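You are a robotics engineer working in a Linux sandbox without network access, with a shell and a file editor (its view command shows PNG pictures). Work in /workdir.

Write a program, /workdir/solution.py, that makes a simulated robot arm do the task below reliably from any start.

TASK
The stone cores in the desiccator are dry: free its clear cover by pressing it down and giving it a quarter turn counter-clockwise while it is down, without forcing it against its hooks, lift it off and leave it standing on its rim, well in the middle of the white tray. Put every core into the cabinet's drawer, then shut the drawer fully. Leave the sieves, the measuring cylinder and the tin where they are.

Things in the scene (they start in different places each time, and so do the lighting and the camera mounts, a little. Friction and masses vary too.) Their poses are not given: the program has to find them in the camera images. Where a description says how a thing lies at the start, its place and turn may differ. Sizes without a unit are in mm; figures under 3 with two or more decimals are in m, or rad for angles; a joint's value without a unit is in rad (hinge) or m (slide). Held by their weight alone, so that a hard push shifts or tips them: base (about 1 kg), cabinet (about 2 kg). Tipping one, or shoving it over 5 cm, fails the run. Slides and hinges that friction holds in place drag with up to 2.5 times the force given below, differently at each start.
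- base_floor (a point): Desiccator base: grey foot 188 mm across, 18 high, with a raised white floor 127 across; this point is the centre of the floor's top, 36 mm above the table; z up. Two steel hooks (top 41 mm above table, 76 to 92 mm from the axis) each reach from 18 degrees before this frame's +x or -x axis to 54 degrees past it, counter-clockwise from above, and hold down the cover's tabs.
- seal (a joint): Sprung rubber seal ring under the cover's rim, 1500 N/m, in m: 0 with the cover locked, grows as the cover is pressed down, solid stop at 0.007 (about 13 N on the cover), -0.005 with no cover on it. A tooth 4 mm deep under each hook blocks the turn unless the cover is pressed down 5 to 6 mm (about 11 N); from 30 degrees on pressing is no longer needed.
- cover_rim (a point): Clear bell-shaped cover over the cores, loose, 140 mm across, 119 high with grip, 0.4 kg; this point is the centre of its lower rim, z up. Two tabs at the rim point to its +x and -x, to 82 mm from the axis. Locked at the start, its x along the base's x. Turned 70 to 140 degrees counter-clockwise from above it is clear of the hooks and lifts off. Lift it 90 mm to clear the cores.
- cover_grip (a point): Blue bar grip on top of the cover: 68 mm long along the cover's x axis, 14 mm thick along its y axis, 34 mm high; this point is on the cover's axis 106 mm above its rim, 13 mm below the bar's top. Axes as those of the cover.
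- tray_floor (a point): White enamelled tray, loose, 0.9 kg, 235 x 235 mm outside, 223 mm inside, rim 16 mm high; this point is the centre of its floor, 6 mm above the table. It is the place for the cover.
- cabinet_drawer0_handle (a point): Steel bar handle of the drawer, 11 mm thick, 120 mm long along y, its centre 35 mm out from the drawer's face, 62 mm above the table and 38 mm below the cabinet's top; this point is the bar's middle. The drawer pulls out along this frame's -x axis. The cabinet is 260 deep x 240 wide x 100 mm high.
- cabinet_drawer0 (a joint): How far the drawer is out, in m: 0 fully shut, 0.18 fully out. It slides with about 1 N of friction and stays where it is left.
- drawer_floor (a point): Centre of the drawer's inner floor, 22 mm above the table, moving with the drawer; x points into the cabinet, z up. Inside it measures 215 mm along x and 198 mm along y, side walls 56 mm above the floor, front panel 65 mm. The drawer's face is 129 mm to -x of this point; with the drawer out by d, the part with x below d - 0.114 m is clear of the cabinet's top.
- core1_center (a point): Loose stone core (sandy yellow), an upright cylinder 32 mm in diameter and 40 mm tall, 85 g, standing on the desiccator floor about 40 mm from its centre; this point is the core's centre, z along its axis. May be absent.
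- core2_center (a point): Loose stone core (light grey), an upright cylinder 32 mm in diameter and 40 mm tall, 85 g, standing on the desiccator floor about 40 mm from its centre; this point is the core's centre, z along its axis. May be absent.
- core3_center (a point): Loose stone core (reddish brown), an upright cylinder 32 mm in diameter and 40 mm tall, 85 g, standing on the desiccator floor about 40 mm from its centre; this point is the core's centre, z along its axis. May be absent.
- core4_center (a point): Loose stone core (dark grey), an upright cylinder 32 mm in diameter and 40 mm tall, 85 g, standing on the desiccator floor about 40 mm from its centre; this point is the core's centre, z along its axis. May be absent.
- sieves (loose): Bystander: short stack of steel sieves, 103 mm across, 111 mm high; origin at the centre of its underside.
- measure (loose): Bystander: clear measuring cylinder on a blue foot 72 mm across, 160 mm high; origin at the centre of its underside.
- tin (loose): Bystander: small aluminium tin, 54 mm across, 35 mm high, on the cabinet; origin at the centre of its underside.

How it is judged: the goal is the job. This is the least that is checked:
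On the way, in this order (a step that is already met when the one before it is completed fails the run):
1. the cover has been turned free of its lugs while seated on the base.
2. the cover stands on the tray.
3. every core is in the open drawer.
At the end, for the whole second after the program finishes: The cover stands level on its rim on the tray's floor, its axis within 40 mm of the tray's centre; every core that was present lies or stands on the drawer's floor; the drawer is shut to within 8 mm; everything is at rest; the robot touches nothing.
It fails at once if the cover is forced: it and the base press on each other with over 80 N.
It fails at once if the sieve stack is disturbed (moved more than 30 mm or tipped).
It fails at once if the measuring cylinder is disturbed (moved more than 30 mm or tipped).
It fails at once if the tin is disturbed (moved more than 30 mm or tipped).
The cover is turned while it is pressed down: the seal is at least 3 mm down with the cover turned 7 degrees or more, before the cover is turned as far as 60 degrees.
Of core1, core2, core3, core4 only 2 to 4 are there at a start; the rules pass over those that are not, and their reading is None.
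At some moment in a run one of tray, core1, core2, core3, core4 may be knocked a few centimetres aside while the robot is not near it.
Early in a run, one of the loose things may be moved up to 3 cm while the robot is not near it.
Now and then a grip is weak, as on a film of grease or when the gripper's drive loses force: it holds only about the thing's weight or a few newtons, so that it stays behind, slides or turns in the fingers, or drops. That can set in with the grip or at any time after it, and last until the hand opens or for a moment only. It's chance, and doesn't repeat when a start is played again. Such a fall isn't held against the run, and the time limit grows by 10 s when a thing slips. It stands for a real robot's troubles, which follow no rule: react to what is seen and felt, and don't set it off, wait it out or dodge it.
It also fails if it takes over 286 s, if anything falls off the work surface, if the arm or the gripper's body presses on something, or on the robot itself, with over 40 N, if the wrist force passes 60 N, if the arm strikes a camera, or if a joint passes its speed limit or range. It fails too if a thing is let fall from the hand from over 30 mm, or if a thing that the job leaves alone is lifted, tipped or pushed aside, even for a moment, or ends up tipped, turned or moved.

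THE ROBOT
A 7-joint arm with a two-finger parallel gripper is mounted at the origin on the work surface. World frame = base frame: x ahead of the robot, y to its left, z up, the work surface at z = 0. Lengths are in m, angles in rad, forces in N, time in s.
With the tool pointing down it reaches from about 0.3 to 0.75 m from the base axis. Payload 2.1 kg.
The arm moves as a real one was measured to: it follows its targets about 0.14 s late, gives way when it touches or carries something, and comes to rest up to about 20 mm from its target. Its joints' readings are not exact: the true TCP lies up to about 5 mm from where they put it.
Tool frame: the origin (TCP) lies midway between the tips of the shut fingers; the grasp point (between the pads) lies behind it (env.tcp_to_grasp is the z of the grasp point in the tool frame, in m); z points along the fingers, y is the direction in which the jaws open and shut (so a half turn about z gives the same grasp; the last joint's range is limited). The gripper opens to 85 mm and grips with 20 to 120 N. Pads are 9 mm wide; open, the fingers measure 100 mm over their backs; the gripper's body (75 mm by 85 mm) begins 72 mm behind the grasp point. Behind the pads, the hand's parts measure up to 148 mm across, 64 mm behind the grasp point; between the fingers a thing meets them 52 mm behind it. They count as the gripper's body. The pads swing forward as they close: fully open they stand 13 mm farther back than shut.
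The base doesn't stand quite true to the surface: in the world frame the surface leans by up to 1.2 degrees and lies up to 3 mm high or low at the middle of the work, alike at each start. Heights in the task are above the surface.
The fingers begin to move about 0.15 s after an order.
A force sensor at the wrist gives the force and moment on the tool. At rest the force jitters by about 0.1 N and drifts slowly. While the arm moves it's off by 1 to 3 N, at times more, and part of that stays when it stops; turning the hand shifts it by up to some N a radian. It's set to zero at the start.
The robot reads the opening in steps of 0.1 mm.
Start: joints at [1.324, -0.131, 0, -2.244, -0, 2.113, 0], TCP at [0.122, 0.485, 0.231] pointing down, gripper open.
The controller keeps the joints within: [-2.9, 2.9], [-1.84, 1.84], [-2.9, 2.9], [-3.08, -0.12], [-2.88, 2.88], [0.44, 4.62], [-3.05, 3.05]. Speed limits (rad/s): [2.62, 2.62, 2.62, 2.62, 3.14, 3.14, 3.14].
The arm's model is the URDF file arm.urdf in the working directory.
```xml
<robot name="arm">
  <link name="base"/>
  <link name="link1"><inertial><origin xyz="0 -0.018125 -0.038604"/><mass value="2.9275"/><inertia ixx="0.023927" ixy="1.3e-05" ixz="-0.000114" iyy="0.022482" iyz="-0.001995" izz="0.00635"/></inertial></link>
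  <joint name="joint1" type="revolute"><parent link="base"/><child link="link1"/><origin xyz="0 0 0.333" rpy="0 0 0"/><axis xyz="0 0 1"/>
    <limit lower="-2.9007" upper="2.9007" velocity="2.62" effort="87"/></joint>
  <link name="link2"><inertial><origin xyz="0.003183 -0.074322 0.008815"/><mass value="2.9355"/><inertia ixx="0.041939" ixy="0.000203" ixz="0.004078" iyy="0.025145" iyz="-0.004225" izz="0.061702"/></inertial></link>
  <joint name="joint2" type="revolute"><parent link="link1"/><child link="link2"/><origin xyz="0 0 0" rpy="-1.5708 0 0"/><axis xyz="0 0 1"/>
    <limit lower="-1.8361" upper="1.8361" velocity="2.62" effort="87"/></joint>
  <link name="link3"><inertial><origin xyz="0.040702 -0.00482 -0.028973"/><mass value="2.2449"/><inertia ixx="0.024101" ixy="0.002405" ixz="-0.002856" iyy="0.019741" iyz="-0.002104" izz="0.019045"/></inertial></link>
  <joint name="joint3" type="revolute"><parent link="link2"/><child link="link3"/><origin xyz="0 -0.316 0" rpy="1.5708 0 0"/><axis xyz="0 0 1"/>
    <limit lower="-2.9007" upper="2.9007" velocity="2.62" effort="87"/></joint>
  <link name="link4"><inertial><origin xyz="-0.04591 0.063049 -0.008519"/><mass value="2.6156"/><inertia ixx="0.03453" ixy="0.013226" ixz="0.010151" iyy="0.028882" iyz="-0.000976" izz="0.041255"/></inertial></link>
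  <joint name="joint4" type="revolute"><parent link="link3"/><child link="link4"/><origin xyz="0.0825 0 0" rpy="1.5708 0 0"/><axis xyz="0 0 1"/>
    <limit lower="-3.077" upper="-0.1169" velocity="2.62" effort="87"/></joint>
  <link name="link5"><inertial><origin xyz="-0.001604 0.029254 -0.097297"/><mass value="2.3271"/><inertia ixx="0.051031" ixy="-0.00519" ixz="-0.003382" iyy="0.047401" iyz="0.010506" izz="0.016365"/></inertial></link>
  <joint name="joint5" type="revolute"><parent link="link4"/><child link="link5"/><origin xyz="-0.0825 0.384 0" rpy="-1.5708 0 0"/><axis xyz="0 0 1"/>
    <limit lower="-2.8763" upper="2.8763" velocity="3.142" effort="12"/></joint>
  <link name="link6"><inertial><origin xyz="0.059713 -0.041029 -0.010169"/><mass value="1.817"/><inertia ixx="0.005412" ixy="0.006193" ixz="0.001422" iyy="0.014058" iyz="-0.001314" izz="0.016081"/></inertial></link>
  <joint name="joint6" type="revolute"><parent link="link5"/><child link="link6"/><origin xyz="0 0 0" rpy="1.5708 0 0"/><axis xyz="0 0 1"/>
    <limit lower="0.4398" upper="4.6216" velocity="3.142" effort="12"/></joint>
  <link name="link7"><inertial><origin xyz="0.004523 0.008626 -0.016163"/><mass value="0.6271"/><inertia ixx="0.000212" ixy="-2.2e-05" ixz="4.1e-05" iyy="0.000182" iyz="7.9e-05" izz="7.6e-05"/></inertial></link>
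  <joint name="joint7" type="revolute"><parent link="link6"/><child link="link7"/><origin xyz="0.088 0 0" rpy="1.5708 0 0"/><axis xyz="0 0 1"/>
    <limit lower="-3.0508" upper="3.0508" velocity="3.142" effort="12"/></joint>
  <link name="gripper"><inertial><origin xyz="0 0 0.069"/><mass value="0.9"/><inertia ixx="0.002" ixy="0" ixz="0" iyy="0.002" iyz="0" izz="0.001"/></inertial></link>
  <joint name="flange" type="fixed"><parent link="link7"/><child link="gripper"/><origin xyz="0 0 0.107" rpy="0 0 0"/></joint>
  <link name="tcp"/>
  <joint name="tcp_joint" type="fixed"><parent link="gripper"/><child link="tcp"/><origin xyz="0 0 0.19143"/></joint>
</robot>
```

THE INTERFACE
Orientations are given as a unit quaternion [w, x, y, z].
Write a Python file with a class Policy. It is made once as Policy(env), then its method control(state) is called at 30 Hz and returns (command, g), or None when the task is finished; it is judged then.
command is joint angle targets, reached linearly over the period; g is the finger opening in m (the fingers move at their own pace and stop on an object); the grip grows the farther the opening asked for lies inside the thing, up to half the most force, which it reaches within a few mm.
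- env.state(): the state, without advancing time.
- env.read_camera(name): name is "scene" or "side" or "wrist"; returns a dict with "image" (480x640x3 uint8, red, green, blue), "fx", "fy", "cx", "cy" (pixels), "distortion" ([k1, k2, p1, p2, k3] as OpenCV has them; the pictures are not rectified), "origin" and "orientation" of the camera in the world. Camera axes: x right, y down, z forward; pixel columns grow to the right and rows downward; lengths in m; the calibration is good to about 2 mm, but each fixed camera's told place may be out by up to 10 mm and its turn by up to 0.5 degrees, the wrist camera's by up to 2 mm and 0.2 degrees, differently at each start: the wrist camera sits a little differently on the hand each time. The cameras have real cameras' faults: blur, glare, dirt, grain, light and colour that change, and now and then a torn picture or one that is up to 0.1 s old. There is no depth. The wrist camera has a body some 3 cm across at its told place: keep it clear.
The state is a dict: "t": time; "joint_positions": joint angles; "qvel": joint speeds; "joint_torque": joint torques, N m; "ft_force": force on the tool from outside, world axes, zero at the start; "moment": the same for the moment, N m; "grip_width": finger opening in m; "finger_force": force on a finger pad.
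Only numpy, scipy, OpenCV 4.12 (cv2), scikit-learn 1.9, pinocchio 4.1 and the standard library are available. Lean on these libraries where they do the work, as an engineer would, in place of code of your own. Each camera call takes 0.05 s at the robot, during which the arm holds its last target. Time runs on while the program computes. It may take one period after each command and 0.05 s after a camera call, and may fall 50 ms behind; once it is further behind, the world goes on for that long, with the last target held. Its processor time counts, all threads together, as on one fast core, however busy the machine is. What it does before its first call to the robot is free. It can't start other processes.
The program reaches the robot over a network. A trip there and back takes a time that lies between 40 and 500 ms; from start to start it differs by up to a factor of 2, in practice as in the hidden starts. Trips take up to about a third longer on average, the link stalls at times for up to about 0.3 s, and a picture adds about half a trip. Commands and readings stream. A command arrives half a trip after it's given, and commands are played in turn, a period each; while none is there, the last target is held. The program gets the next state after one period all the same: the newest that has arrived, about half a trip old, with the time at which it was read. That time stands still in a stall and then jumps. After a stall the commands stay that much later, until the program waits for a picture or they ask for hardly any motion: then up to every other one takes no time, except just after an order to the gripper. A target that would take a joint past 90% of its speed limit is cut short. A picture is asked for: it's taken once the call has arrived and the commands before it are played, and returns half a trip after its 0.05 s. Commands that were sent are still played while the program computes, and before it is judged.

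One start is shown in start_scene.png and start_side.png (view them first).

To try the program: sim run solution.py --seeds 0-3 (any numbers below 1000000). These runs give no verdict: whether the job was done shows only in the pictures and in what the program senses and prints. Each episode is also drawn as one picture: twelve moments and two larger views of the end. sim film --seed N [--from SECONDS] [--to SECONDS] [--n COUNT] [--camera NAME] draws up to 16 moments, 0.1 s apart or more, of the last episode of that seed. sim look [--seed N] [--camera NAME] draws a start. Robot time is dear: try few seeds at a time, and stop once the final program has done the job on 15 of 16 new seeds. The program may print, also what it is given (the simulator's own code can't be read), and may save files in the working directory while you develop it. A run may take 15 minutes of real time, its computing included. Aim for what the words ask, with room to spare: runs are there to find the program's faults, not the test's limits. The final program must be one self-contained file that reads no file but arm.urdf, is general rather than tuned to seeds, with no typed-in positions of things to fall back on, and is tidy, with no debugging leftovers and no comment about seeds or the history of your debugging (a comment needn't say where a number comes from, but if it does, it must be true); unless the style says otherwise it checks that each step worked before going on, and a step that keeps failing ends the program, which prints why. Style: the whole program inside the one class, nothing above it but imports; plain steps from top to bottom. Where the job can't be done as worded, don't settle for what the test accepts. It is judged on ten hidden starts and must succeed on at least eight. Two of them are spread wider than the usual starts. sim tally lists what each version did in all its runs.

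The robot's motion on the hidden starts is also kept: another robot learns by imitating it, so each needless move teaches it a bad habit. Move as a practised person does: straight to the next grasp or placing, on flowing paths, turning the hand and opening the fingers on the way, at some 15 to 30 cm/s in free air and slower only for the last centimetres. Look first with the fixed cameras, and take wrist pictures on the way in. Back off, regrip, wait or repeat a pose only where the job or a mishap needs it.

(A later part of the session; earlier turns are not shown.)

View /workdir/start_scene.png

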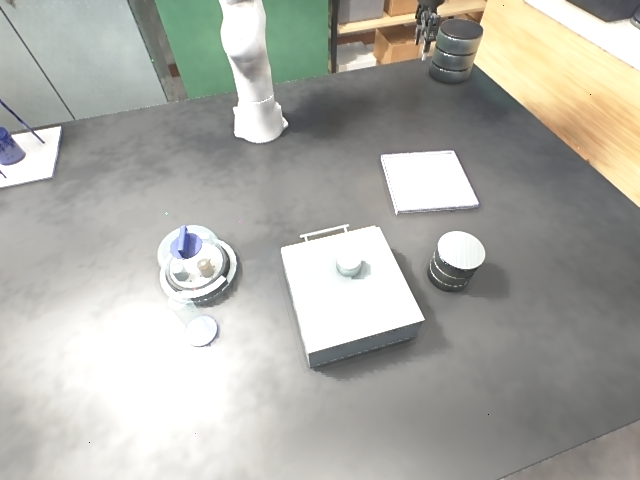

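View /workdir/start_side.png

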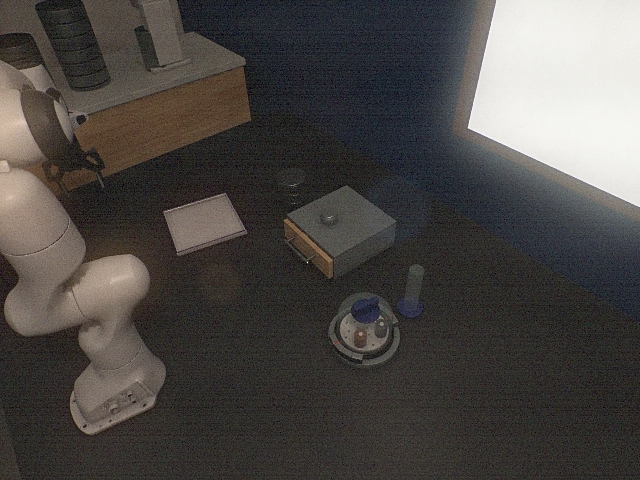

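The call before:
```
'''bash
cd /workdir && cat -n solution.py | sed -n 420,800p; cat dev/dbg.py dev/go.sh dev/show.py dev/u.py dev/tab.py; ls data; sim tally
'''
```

```text
   420	            inside = np.maximum(allowed - gaps(path), 0) * (path[:, 2:3] - hang < top + 0.015)
   421	            return 20 * inside.max() + np.linalg.norm(np.diff(np.vstack([start, path])[:, :2], axis=0), axis=1).sum()
   422	
   423	        path = min((line + 4 * u * (1 - u) * bow * across for bow in np.linspace(-0.4, 0.4, 33)), key=cost)
   424	        return legs + [(pose, self.FAST) for pose in path]
   425	
   426	    def obstacles(self):
   427	        """Upright discs (x, y, radius, top) that cover what the hand must not hit."""
   428	        discs = [(self.sieves, 0.052, 0.111), (self.measure, 0.025, 0.16), (self.shifted(self.cabinet, x=0.13), 0.1, 0.135)]
   429	        discs += [(self.shifted(self.cabinet, x=0.01, y=y), 0.04, 0.1) for y in np.linspace(-0.09, 0.09, 5)]
   430	        discs += [(self.shifted(self.cabinet, x=-0.04, y=y), 0.035, 0.068) for y in (-0.04, 0, 0.04)]
   431	        return [(pose[0], pose[1], radius, top) for pose, radius, top in discs]
   432	
   433	    def facing(self, pose, room=0.0):
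   434	        """The same grasp, half turns apart, that is nearest to the hand's yaw and leaves the last joint room to turn."""
   435	        yaws = pose[3] + np.pi * np.arange(-3, 4)
   436	        joint = np.arctan2(pose[1], pose[0]) - yaws
   437	        yaws = yaws[(joint < 2.9) & (joint - room > -2.9)]
   438	        return np.r_[pose[:3], yaws[abs(yaws - self.goal[3]).argmin()]]
   439	
   440	    def descend(self, pose, final):
   441	        """Goes down to pose, the final stretch straight and slowly, and stops short on anything in the way."""
   442	        self.tare = self.state["ft_force"]
   443	        return (yield from self.move((self.shifted(pose, z=final), self.STEADY), (self.shifted(pose, z=final / 3), 0.12),
   444	                                     (pose, self.SLOW), blend=0.4, until=lambda: self.force()[2] > 8))
   445	
   446	    def grip(self, narrowest, widest):
   447	        """Closes the fingers. Returns whether they hold something of that width firmly."""
   448	        self.opening, forces = 0.0, []
   449	        while len(forces) < 45 and self.state["finger_force"] < 8 and self.state["grip_width"] > 0.002:
   450	            forces.append(self.state["ft_force"])
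   451	            self.tracking = len(forces) < 6
   452	            yield
   453	        self.tare, self.tracking = np.median(forces[-6:] or [self.tare], axis=0), False
   454	        yield from self.wait(0.07)
   455	        return self.holds(narrowest, widest)
   456	
   457	    def holds(self, narrowest, widest):
   458	        return narrowest < self.state["grip_width"] < widest and self.state["finger_force"] > 30
   459	
   460	    def release(self, opening):
   461	        """Takes the load off the fingers and opens them."""
   462	        self.opening, self.tracking = opening, False
   463	        start, end = self.goal, np.r_[self.hand()[:3], self.goal[3]]
   464	        for tick in range(45):
   465	            if self.state["grip_width"] > opening - 0.008 and tick > 5:
   466	                break
   467	            self.goal = start + min((tick + 1) / 6, 1) * (end - start)
   468	            self.push, self.trim = 0.7 * self.push, 0.7 * self.trim
   469	            yield
   470	        self.push, self.tracking = np.zeros(3), True
   471	
   472	    def wait(self, seconds):
   473	        for _ in range(round(seconds / self.DT)):
   474	            yield
   475	
   476	    # ---------------------------------------------------------------- the arm
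   477	
   478	    def set_up_arm(self):
   479	        self.surface = pin.SE3(pin.exp3(np.array(self.SURFACE_LEAN)), np.array([0, 0, self.SURFACE_HEIGHT]))
   480	        self.model = pin.buildModelFromUrdf("arm.urdf")
   481	        self.model.jointPlacements[1] = self.surface.inverse() * self.model.jointPlacements[1]
   482	        self.data = self.model.createData()
   483	        self.tcp_frame, self.flange_frame = self.model.getFrameId("tcp"), self.model.getFrameId("gripper")
   484	
   485	    def take_over_arm(self):
   486	        self.joints = self.state["joint_positions"].copy()
   487	        self.joint_speeds, self.slip = np.zeros(7), np.zeros(7)
   488	        self.goal, self.lean, self.opening = self.hand(), np.zeros(3), self.state["grip_width"]
   489	        self.push, self.trim, self.tare = np.zeros(3), np.zeros(3), np.zeros(3)
   490	        self.trail, self.tracking, self.lead_in = [self.goal[:3]] * 12, True, []
   491	
   492	    def servo(self):
   493	        """Joint targets that make the soft arm follow self.goal and push with self.push."""
   494	        position = self.goal[:3] + np.cross(self.lean, [0, 0, self.DISC_ABOVE_RIM + self.TCP_ABOVE_DISC])
   495	        axes = pin.exp3(self.lean) @ pin.rpy.rpyToMatrix(np.pi, 0, self.goal[3])
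   496	        joints, used = self.joints.copy(), [0, 1, 3, 4, 5, 6]
   497	        for _ in range(2):
   498	            tool = self.tool(joints)
   499	            error = np.r_[position - tool.translation, pin.log3(axes @ tool.rotation.T)]
   500	            joints[used] += np.linalg.lstsq(self.jacobian(joints, self.tcp_frame)[:, used], error, rcond=0.01)[0]
   501	        step = joints - self.joints
   502	        speeds = step / self.DT
   503	        accelerations = np.clip((speeds - self.joint_speeds) / self.DT, -4, 4)
   504	        self.joints, self.joint_speeds = joints, speeds
   505	        self.slip += (np.sign(step) - self.slip) * np.minimum(abs(step) / 0.002, 0.5)
   506	
   507	        # Readings come late, so the error is taken to the nearest point of the recent path.
   508	        self.trail = self.trail[1:] + [position]
   509	        if self.tracking:
   510	            trail = np.array(self.trail) - self.hand()[:3]
   511	            a, d = trail[:-1], np.diff(trail, axis=0)
   512	            errors = a + d * np.clip(-(a * d).sum(1) / ((d * d).sum(1) + 1e-12), 0, 1)[:, None]
   513	            error = np.clip(errors[np.linalg.norm(errors, axis=1).argmin()], -0.004, 0.004)
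   514	            self.trim = np.clip(0.99 * self.trim + 1500 * self.DT * error, -4, 4)
   515	
   516	        flange = self.jacobian(joints, self.flange_frame)
   517	        stiffness = np.diag(self.JOINT_STIFFNESS) + flange.T * self.FLANGE_STIFFNESS @ flange
   518	        damping = np.diag(self.JOINT_DAMPING) + flange.T * self.FLANGE_DAMPING @ flange
   519	        torque = pin.crba(self.model, self.data, joints) @ accelerations + damping @ speeds
   520	        torque += self.slip * self.JOINT_FRICTION + flange[2] * self.UNMODELLED_WEIGHT
   521	        torque += self.jacobian(joints, self.tcp_frame)[:3].T @ (self.push + self.trim)
   522	        targets = joints + np.linalg.solve(stiffness, torque)
   523	        return np.clip(targets, self.model.lowerPositionLimit + 0.03, self.model.upperPositionLimit - 0.03)
   524	
   525	    def tool(self, joints):
   526	        pin.framesForwardKinematics(self.model, self.data, joints)
   527	        return self.data.oMf[self.tcp_frame].copy()
   528	
   529	    def jacobian(self, joints, frame):
   530	        return pin.computeFrameJacobian(self.model, self.data, joints, frame, pin.LOCAL_WORLD_ALIGNED)
   531	
   532	    def hand(self):
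   533	        """The measured pose of the TCP."""
   534	        joints = self.state["joint_positions"]
   535	        tool = self.tool(joints)
   536	        rough = joints[0] - joints[6]
   537	        yaw = np.arctan2(tool.rotation[1, 0], tool.rotation[0, 0])
   538	        return np.r_[tool.translation, rough + (yaw - rough + np.pi) % (2 * np.pi) - np.pi]
   539	
   540	    def force(self):
   541	        return self.state["ft_force"] - self.tare
   542	
   543	    def sideways_force(self, pose):
   544	        """The fingertips' push along the pose's x axis, up to an offset. The moment reads steadier than the force."""
   545	        return (self.state["moment"][:2] @ [-np.sin(pose[3]), np.cos(pose[3])]) / 0.18
   546	
   547	    # ---------------------------------------------------------------- geometry
   548	
   549	    @staticmethod
   550	    def angles(first, last, step):
   551	        return np.radians(np.arange(first, last + step / 2, step))
   552	
   553	    @staticmethod
   554	    def shifted(pose, x=0.0, y=0.0, z=0.0, yaw=0.0):
   555	        c, s = np.cos(pose[3]), np.sin(pose[3])
   556	        return pose + np.array([c * x - s * y, s * x + c * y, z, yaw])
   557	
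   558	    @staticmethod
   559	    def relative(pose, points):
   560	        c, s = np.cos(pose[3]), np.sin(pose[3])
   561	        return (points[..., :2] - pose[:2]) @ np.array([[c, -s], [s, c]])
   562	
   563	    @staticmethod
   564	    def placed(shape, pose):
   565	        """A shape's points and outward normals at a pose, which may end in two more angles of tilt."""
   566	        tilt = np.r_[pose[4:], 0, 0, 0][:3]
   567	        axes = pin.exp3(tilt) @ pin.exp3(np.array([0, 0, pose[3]], float))
   568	        return shape[:, :3] @ axes.T + pose[:3], shape[:, 3:5] @ axes[:, :2].T
   569	
   570	    # ---------------------------------------------------------------- shapes: rows of x, y, z, normal x, normal y, kind
   571	
   572	    def set_up_shapes(self):
   573	        self.disc_shape = self.circle(0.0356, 0, self.BLUE, 32)
   574	        self.cover_shape = np.r_[self.disc_shape, self.box(-0.034, 0.034, 0.0066, 0.028, self.ANY, 12, 3)]
   575	        self.base_shape = np.r_[self.circle(0.093, 0.018, self.ANY, 32), self.circle(0.063, self.BASE_FLOOR, self.BRIGHT, 32)]
   576	        self.desiccator_shape = np.r_[self.circle(0.0356, self.DISC_WHEN_LOCKED, self.BLUE, 24), self.base_shape[::2]]
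   577	        hook = np.r_[self.moved(self.line((0.077, -0.0146), (0.091, -0.0146), 0.041, self.ANY, 6), yaw=np.radians(-9)),
   578	                     self.moved(self.line((0.091, 0.0146), (0.077, 0.0146), 0.041, self.ANY, 6), yaw=np.radians(45)),
   579	                     self.box(0.079, 0.0885, 0.0032, 0.041, self.RED, 3, 2)]
   580	        self.hook_shape = np.r_[hook, self.moved(hook, yaw=np.pi)]
   581	        self.tray_shape = self.box(-0.115, 0.115, 0.115, 0.012, self.BRIGHT, 8, 8)
   582	        self.cabinet_shape = self.box(0, 0.244, 0.119, 0.1, self.ANY, 10, 10)
   583	        self.cabinet_front_shape = np.r_[self.line((0, 0.119), (0, -0.119), 0.1, self.ANY, 30),
   584	                                         self.line((0, 0.119), (0.05, 0.119), 0.1, self.ANY, 6),
   585	                                         self.line((0, -0.119), (0.05, -0.119), 0.1, self.ANY, 6)]
   586	        post = self.box(0.008, 0.03, 0.004, 0.062, self.ANY, 3, 0)
   587	        self.handle_shape = np.r_[self.box(-0.0055, 0.0055, 0.062, 0.062, self.ANY, 1, 16), self.moved(post, y=0.05),
   588	                                  self.moved(post, y=-0.05), self.box(0.035, 0.049, 0.112, 0.087, self.ANY, 2, 12)]
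   589	        self.core_shape = np.r_[self.circle(0.016, 0.04, self.ANY, 24), self.circle(0.0055, 0.04, self.BRIGHT, 12)]
   590	        self.sieves_shape = self.circle(0.0515, 0.111, self.ANY, 24)
   591	        self.measure_shape = self.circle(0.036, 0.005, self.BLUE, 24)
   592	
   593	    @staticmethod
   594	    def circle(radius, z, kind, count):
   595	        angle = np.linspace(0, 2 * np.pi, count, endpoint=False)
   596	        c, s = np.cos(angle), np.sin(angle)
   597	        return np.c_[radius * c, radius * s, np.full(count, z), c, s, np.full(count, kind)]
   598	
   599	    @staticmethod
   600	    def line(start, end, z, kind, count):
   601	        """A straight edge with the inside on its left."""
   602	        span = np.subtract(end, start)
   603	        along = span / np.linalg.norm(span)
   604	        points = start + np.outer((np.arange(count) + 0.5) / max(count, 1), span)
   605	        return np.c_[points, np.tile([z, along[1], -along[0], kind], (count, 1))]
   606	
   607	    def box(self, x0, x1, half_y, z, kind, count_x, count_y):
   608	        corners = [(x0, -half_y), (x1, -half_y), (x1, half_y), (x0, half_y), (x0, -half_y)]
   609	        return np.vstack([self.line(corners[i], corners[i + 1], z, kind, (count_x, count_y)[i % 2]) for i in range(4)])
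   610	
   611	    def moved(self, shape, y=0.0, yaw=0.0):
   612	        points, normals = self.placed(shape, np.array([0, y, 0, yaw]))
   613	        return np.c_[points, normals[:, :2], shape[:, 5]]
   614	
   615	    # ---------------------------------------------------------------- vision
   616	
   617	    def look(self, camera):
   618	        self.view = self.prepare(self.env.read_camera(camera))
   619	        self.state = self.env.state()
   620	        return self.view
   621	
   622	    def prepare(self, view):
   623	        """Adds the picture as brightness, blueness and redness, and the camera's pose over the surface."""
   624	        rgb = np.sqrt(cv2.medianBlur(view["image"], 3).astype(np.float32) + 8)
   625	        view["colour"] = cv2.transform(rgb, np.float32([[0.33, 0.34, 0.33], [-0.6, -0.6, 1.2], [0.7, -0.7, 0]]))
   626	        view["axes"] = self.surface.rotation.T @ Rotation.from_quat(view["orientation"], scalar_first=True).as_matrix()
   627	        view["eye"] = self.surface.actInv(np.asarray(view["origin"], float))
   628	        return view
   629	
   630	    @staticmethod
   631	    def project(view, points):
   632	        p = (points - view["eye"]) @ view["axes"]
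   633	        depth = np.maximum(p[..., 2], 0.01)
   634	        x, y = p[..., 0] / depth, p[..., 1] / depth
   635	        k1, k2, p1, p2, k3 = view["distortion"]
   636	        r2 = np.minimum(x * x + y * y, 1.5)
   637	        radial = 1 + r2 * (k1 + r2 * (k2 + r2 * k3))
   638	        u = x * radial + 2 * p1 * x * y + p2 * (r2 + 2 * x * x)
   639	        v = y * radial + 2 * p2 * x * y + p1 * (r2 + 2 * y * y)
   640	        return np.stack([view["fx"] * u + view["cx"], view["fy"] * v + view["cy"]], -1)
   641	
   642	    @staticmethod
   643	    def sample(image, pixels):
   644	        return cv2.remap(image, pixels.astype(np.float32), None, cv2.INTER_LINEAR, borderMode=cv2.BORDER_REPLICATE)
   645	
   646	    def locate(self, name, shape, guess, reach, step, yaws, spread):
   647	        """Finds a shape near its guessed pose with the wrist camera, taking another picture after a bad one."""
   648	        for least in (0.4, 0.33, 0.26):
   649	            view = self.look("wrist")
   650	            pose, score = self.search([view], shape, guess, reach, step, yaws)
   651	            if score > least:
   652	                return self.fit(view, shape, pose, spread)
   653	        raise RuntimeError("the wrist camera does not find the " + name)
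   654	
   655	    def search(self, views, shape, centre, reach, step, yaws=(0.0,), skip=()):
   656	        """The best pose on a grid around centre, outside the (pose, radius) discs to skip, and its score from 0 to 1."""
   657	        total = 0
   658	        for view in views:
   659	            scores = self.scores(view, shape, centre, reach, step, yaws)
   660	            if len(views) > 1:  # the cameras' calibrations disagree a little
   661	                scores = np.array([(cv2.dilate(s, np.ones((3, 3))) + s) / 2 for s in scores])
   662	            total = total + scores / len(views)
   663	        x, y = (centre[i] + step * (np.arange(n) - n // 2) for i, n in enumerate(total.shape[1:]))
   664	        for pose, radius in skip:
   665	            total[:, np.hypot(x[:, None] - pose[0], y - pose[1]) < radius] = 0
   666	        k, i, j = np.unravel_index(total.argmax(), total.shape)
   667	        return np.array([x[i], y[j], centre[2], yaws[k]]), total[k, i, j]
   668	
   669	    def scores(self, view, shape, centre, reach, step, yaws):
   670	        """For each yaw, x and y: how well the picture's edges, seen from above, line up with the shape's."""
   671	        cells = np.ceil(np.broadcast_to(reach, 2) / step).astype(int)
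   672	        border = int(np.hypot(shape[:, 0], shape[:, 1]).max() / step) + 2
   673	        x, y = np.meshgrid(*(centre[i] + step * np.arange(-n, n + 1) for i, n in enumerate(cells + border)), indexing="ij")
   674	        pixels_per_step = step * view["fx"] / np.linalg.norm(view["eye"] - centre[:3])
   675	        image = cv2.GaussianBlur(view["colour"], (0, 0), max(0.5 * pixels_per_step, 0.6))
   676	        total = np.zeros((len(yaws), *(2 * cells + 1)), np.float32)
   677	        for z in np.unique(shape[:, 2]):
   678	            layer = shape[shape[:, 2] == z]
   679	            plan = self.sample(image, self.project(view, np.dstack([x, y, np.full_like(x, centre[2] + z)])))
   680	            gx, gy = (np.array(cv2.split(cv2.Sobel(plan, -1, *order))) for order in ((0, 1), (1, 0)))
   681	            power = gx * gx + gy * gy
   682	            power += 6 * np.median(power[:, ::4, ::4], (1, 2), keepdims=True) + 0.5
   683	            maps = {}
   684	            for k, yaw in enumerate(yaws):
   685	                points, normals = self.placed(layer, np.array([0, 0, 0, yaw]))
   686	                corners = np.rint(points[:, :2] / step).astype(int) + border
   687	                sectors = np.rint(np.arctan2(normals[:, 1], normals[:, 0]) * 12 / np.pi).astype(int)
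   688	                for (i, j), sector, kind in zip(corners, sectors, layer[:, 5].astype(int)):
   689	                    key = sector % (12 if kind == self.ANY else 24), kind
   690	                    if key not in maps:
   691	                        c, s = np.float32([np.cos(sector * np.pi / 12), np.sin(sector * np.pi / 12)])
   692	                        if kind == self.ANY:
   693	                            maps[key] = (((c * gx + s * gy) ** 2).sum(0) / power.sum(0)) ** 2
   694	                        else:
   695	                            maps[key] = (np.minimum(c * gx[kind] + s * gy[kind], 0) ** 2 / power[kind]) ** 2
   696	                    total[k] += maps[key][i:i + total.shape[1], j:j + total.shape[2]]
   697	        return total / len(shape)
   698	
   699	    def fit(self, view, shape, pose, spread, reaches=(6, 4, 3, 2)):
   700	        """Snaps a shape to the picture's edges. Only the pose's leading entries change, each by about its spread."""
   701	        prior = np.r_[pose, 0, 0]
   702	        pose, free, spread = prior.copy(), len(spread), np.array(spread)
   703	        rows, kind = np.arange(len(shape)), shape[:, 5].astype(int)
   704	        for reach in reaches:
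   705	            points, normals = self.placed(shape, pose)
   706	            pixels = self.project(view, points)
   707	            along = self.project(view, points + 1e-3 * np.cross([0, 0, 1], normals)) - pixels
   708	            along /= np.linalg.norm(along, axis=1, keepdims=True)
   709	            outward = np.c_[-along[:, 1], along[:, 0]]
   710	
   711	            # The strongest edge near each point, along its normal.
   712	            offsets = np.arange(-reach - 1, reach + 1.1, 0.5)
   713	            rays = pixels[:, None] + offsets[:, None] * outward[:, None]
   714	            profile = sum(self.sample(view["colour"], rays + k * along[:, None]) for k in (-1.5, 0, 1.5)) / 3
   715	            fall = profile[:, :-4] + profile[:, 1:-3] - profile[:, 3:-1] - profile[:, 4:]
   716	            strength = np.dstack([fall, np.linalg.norm(fall, axis=2)])[rows, :, kind]
   717	            before, here, after, offsets = strength[:, :-2], strength[:, 1:-1], strength[:, 2:], offsets[3:-3]
   718	            peaks = (here >= before) & (here > after) & (here > 0.35)
   719	            best = (peaks * here * np.exp(-0.5 * (offsets / reach) ** 2)).argmax(1)
   720	            before, here, after = before[rows, best], here[rows, best], after[rows, best]
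   721	            gap = offsets[best] + 0.25 * (after - before) / np.maximum(2 * here - before - after, 1e-6)
   722	            weight = peaks.any(1) * np.clip(here / 1.5, 0, 1) * ((pixels > 3) & (pixels < (636, 476))).all(1)
   723	
   724	            # A robust Gauss-Newton step towards those edges.
   725	            slope = np.stack([((self.project(view, self.placed(shape, pose + d)[0]) - pixels) * outward).sum(1) / 1e-4
   726	                              for d in 1e-4 * np.eye(6)[:free]], 1)
   727	            change = np.zeros(free)
   728	            for scale in reach / np.arange(1, 5):
   729	                w = weight / (1 + ((gap - slope @ change) / scale) ** 2) ** 2
   730	                change = np.linalg.solve(slope.T * w @ slope + np.diag(spread ** -2),
   731	                                         slope.T @ (w * gap) + (prior - pose)[:free] / spread ** 2)
   732	            pose[:free] += change
   733	        return pose[:4]


import pickle, time
_P = Policy
class Policy(_P):
    def __init__(s, env):
        np.set_printoptions(precision=4, suppress=True, linewidth=200)
        s._log=[]; s._pics=[]
        super().__init__(env)
    def look(s, name):
        v=super().look(name)
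        s._pics.append({**{k:v[k] for k in ['image','fx','fy','cx','cy','distortion','origin','orientation']},'name':name,'st':s.state,'goal':s.goal.copy(),'ctx':{k:np.copy(getattr(s,k)) for k in ['base','tray','cover','cabinet','shut','out'] if hasattr(s,k)}})
        return v
    def search(s,*a,**k):
        r=super().search(*a,**k); s._sc=r[1]; return r
    def locate(s,name,*a):
        n=len(s._pics); r=super().locate(name,*a); print('%.1f'%s.state['t'],name,r,'moved',r-a[1],'score %.2f'%s._sc,len(s._pics)-n); return r
    def turn_from_hooks(s):
        r=super().turn_from_hooks(); print('%.1f turned %.0f'%(s.state['t'],np.degrees(r))); return r
    def room_for_drawer(s):
        r=super().room_for_drawer(); print('out %.4f room %.3f'%(s.out,r)); return r
    def grip(s,*a):
        r=yield from super().grip(*a); print('%.1f grip'%s.state['t'],r,'%.1f %.0f'%(s.state['grip_width']*1e3,s.state['finger_force']),((s.hand()-s.goal)*1e3).round(1),s.force().round(1)); return r
    def release(s,*a):
        print('%.1f release'%s.state['t'],'%.1f %.0f'%(s.state['grip_width']*1e3,s.state['finger_force']),s.hand(),((s.hand()-s.goal)*1e3).round(1),s.force().round(1)); yield from super().release(*a)
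    def control(s, st):
        try: r=super().control(st)
        except Exception:
            import traceback; print(traceback.format_exc()); r=None
        if r is not None: s._log.append((st,r[0].copy(),r[1],s.goal.copy(),s.trim.copy(),s.push.copy()))
        if r is None or (np.linalg.norm(st['ft_force'])>38 and not hasattr(s,'_d')):
            s._d=1
            if r is None: s.look('wrist')
            pickle.dump((s._log,s._pics),open('/workdir/data/run_SEED.pkl','wb'))
        return r
#!/bin/bash
# usage: go.sh program seed...
cd /workdir; P=$1; shift
for s in "$@"; do
 ( cat $P dev/dbg.py | sed "s/run_SEED/run_$s/" > dev/r_$s.py; sim run dev/r_$s.py --seeds $s > data/out_$s.txt 2>&1; rm dev/r_$s.py ) &
 while [ $(jobs -r | wc -l) -ge ${J:-1} ]; do sleep 1; done
done; wait
for s in "$@"; do cat data/out_$s.txt; done
from u import *; from plot import plot; import sys
import pinocchio as pin
m=pin.buildModelFromUrdf('arm.urdf');m.jointPlacements[1]=pin.SE3(pin.exp3(np.array([-0.0155,0.012,0])),np.array([0,0,.004])).inverse()*m.jointPlacements[1];D=m.createData()
def fk(q): pin.framesForwardKinematics(m,D,q);return D.oMf[m.getFrameId('tcp')].copy()
log,pics=pickle.load(open(f'data/run_{sys.argv[1]}.pkl','rb'))
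t=np.array([l[0]['t'] for l in log]);T=[fk(l[0]['joint_positions']) for l in log];P=np.array([a.translation for a in T]);G=np.array([l[3] for l in log])
yaw=np.unwrap([np.arctan2(a.rotation[1,0],a.rotation[0,0]) for a in T]);tilt=np.degrees([a.rotation[:2,2] for a in T])
k=float(sys.argv[4]) if len(sys.argv)>4 else 3.5;n=np.arange(len(t));Gd=np.stack([np.interp(n-k,n,G[:,i]) for i in range(4)],1)
a,b=(float(sys.argv[2]),float(sys.argv[3])) if len(sys.argv)>3 else (0,1e9);ok=(t>a)&(t<b)
S=lambda k:np.array([l[0][k] for l in log])
sp=np.linalg.norm([pin.computeFrameJacobian(m,D,l[0]['joint_positions'],m.getFrameId('tcp'),pin.LOCAL_WORLD_ALIGNED)[:3]@l[0]['qvel'] for l in log],axis=1)
ser=[('z,speed',np.c_[P[:,2],G[:,2],sp]),('dP',np.clip(1000*(P-Gd[:,:3]),-12,12)),('dyaw,tilt',np.clip(np.c_[np.degrees(yaw-Gd[:,3]),tilt],-6,6)),('trim',np.array([l[4] for l in log])),('F',S('ft_force')),('M',S('moment')),('g',np.c_[S('grip_width'),[l[2] for l in log],S('finger_force')/1000])]
plot(t[ok],[(n,y[ok]) for n,y in ser],'pics/p.png',H=200)
ims=[]
for c in pics[2:]:
    if a<c['st']['t']<b:
        im=c['image'][:,:,::-1].copy();cv2.putText(im,'%.1f'%c['st']['t'],(5,25),0,.8,(0,0,255),2);ims.append(im)
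if ims: cv2.imwrite('pics/o.png',tile(ims,3))
import pickle,cv2,numpy as np
from scipy.spatial.transform import Rotation as Rot
def camR(c): return Rot.from_quat(c['orientation'],scalar_first=True).as_matrix()
def proj(c,P):
    p=(np.asarray(P,float)-c['origin'])@camR(c)
    x=p[...,0]/p[...,2];y=p[...,1]/p[...,2];k1,k2,p1,p2,k3=c['distortion'];r=np.minimum(x*x+y*y,1.5)
    f=1+r*(k1+r*(k2+r*k3))
    return np.stack([c['fx']*(x*f+2*p1*x*y+p2*(r+2*x*x))+c['cx'],c['fy']*(y*f+p1*(r+2*y*y)+2*p2*x*y)+c['cy']],-1)
def ortho(c,z,x0,x1,y0,y1,res):
    X,Y=np.meshgrid(np.arange(x0,x1,res),np.arange(y0,y1,res),indexing='ij')
    uv=proj(c,np.stack([X,Y,np.full_like(X,z)],-1)).astype(np.float32)
    return cv2.remap(c['image'],uv[...,0],uv[...,1],cv2.INTER_CUBIC)[:,:,::-1].copy()
def load(s): return pickle.load(open(f'/workdir/data/s{s}.pkl','rb'))
def tile(ims,n):
    ims=list(ims)
    while len(ims)%n: ims.append(np.zeros_like(ims[0]))
    return np.vstack([np.hstack(ims[i:i+n]) for i in range(0,len(ims),n)])
from u import *; import sys
import pinocchio as pin
np.set_printoptions(precision=2,suppress=True,linewidth=200,floatmode='fixed',sign=' ')
m=pin.buildModelFromUrdf('arm.urdf');m.jointPlacements[1]=pin.SE3(pin.exp3(np.array([-0.0155,0.012,0])),np.array([0,0,.004])).inverse()*m.jointPlacements[1];D=m.createData()
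def fk(q): pin.framesForwardKinematics(m,D,q);return D.oMf[m.getFrameId('tcp')].copy()
log,pics=pickle.load(open(f'data/run_{sys.argv[1]}.pkl','rb'))
for l in log[::int(sys.argv[4]) if len(sys.argv)>4 else 1]:
    s=l[0]
    if float(sys.argv[2])<s['t']<float(sys.argv[3]):
        T=fk(s['joint_positions']);print('%.2f'%s['t'],(T.translation*1000),'%.1f'%np.degrees(np.arctan2(T.rotation[1,0],T.rotation[0,0])),np.degrees(T.rotation[:2,2]),s['ft_force'],s['moment'],'%.1f %.0f'%(s['grip_width']*1000,s['finger_force']),'%.1f'%l[5][2])
out_0.txt
out_1.txt
out_2.txt
out_3.txt
out_4.txt
out_5.txt
out_6.txt
out_7.txt
out_8.txt
out_9.txt
probe.pkl
run_0.pkl
run_1.pkl
run_2.pkl
run_3.pkl
run_4.pkl
run_5.pkl
run_6.pkl
run_7.pkl
run_8.pkl
run_9.pkl
s0.pkl
s1.pkl
s10.pkl
s11.pkl
s12.pkl
s13.pkl
s14.pkl
s15.pkl
s16.pkl
s17.pkl
s18.pkl
s19.pkl
s2.pkl
s20.pkl
s21.pkl
s22.pkl
s23.pkl
s3.pkl
s4.pkl
s5.pkl
s6.pkl
s7.pkl
s8.pkl
s9.pkl
versions 1-40: 64 runs
version 41, dev/r_1.py: 1 runs, on seeds 1; peak wrist force 13 N, highest fall 0 mm, largest shift of a thing to be left alone 0 mm
version 42, dev/r_0.py: 1 runs, on seeds 0; peak wrist force 18 N, highest fall 0 mm, largest shift of a thing to be left alone 0 mm
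version 43, dev/r_4.py: 1 runs, on seeds 4; peak wrist force 19 N, highest fall 0 mm, largest shift of a thing to be left alone 0 mm
version 44, dev/r_1.py: 1 runs, on seeds 1; peak wrist force 16 N, highest fall 0 mm, largest shift of a thing to be left alone 0 mm
version 45, dev/r_3.py: 1 runs, on seeds 3; peak wrist force 14 N, highest fall 0 mm, largest shift of a thing to be left alone 0 mm
version 46, dev/r_4.py: 1 runs, on seeds 4; peak wrist force 22 N, highest fall 0 mm, largest shift of a thing to be left alone 0 mm
version 47, dev/r_0.py: 1 runs, on seeds 0; peak wrist force 22 N, highest fall 0 mm, largest shift of a thing to be left alone 0 mm
version 48, dev/r_3.py: 1 runs, on seeds 3; peak wrist force 19 N, highest fall 0 mm, largest shift of a thing to be left alone 0 mm
version 49, dev/r_1.py: 1 runs, on seeds 1; peak wrist force 20 N, highest fall 0 mm, largest shift of a thing to be left alone 0 mm
version 50, dev/r_0.py: 1 runs, on seeds 0; peak wrist force 18 N, highest fall 0 mm, largest shift of a thing to be left alone 0 mm
version 51, dev/r_3.py: 1 runs, on seeds 3; peak wrist force 16 N, highest fall 79 mm, largest shift of a thing to be left alone 0 mm
version 52, dev/r_9.py: 1 runs, on seeds 9; peak wrist force 16 N, highest fall 71 mm, largest shift of a thing to be left alone 0 mm
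The program as it stands hasn't run.
```

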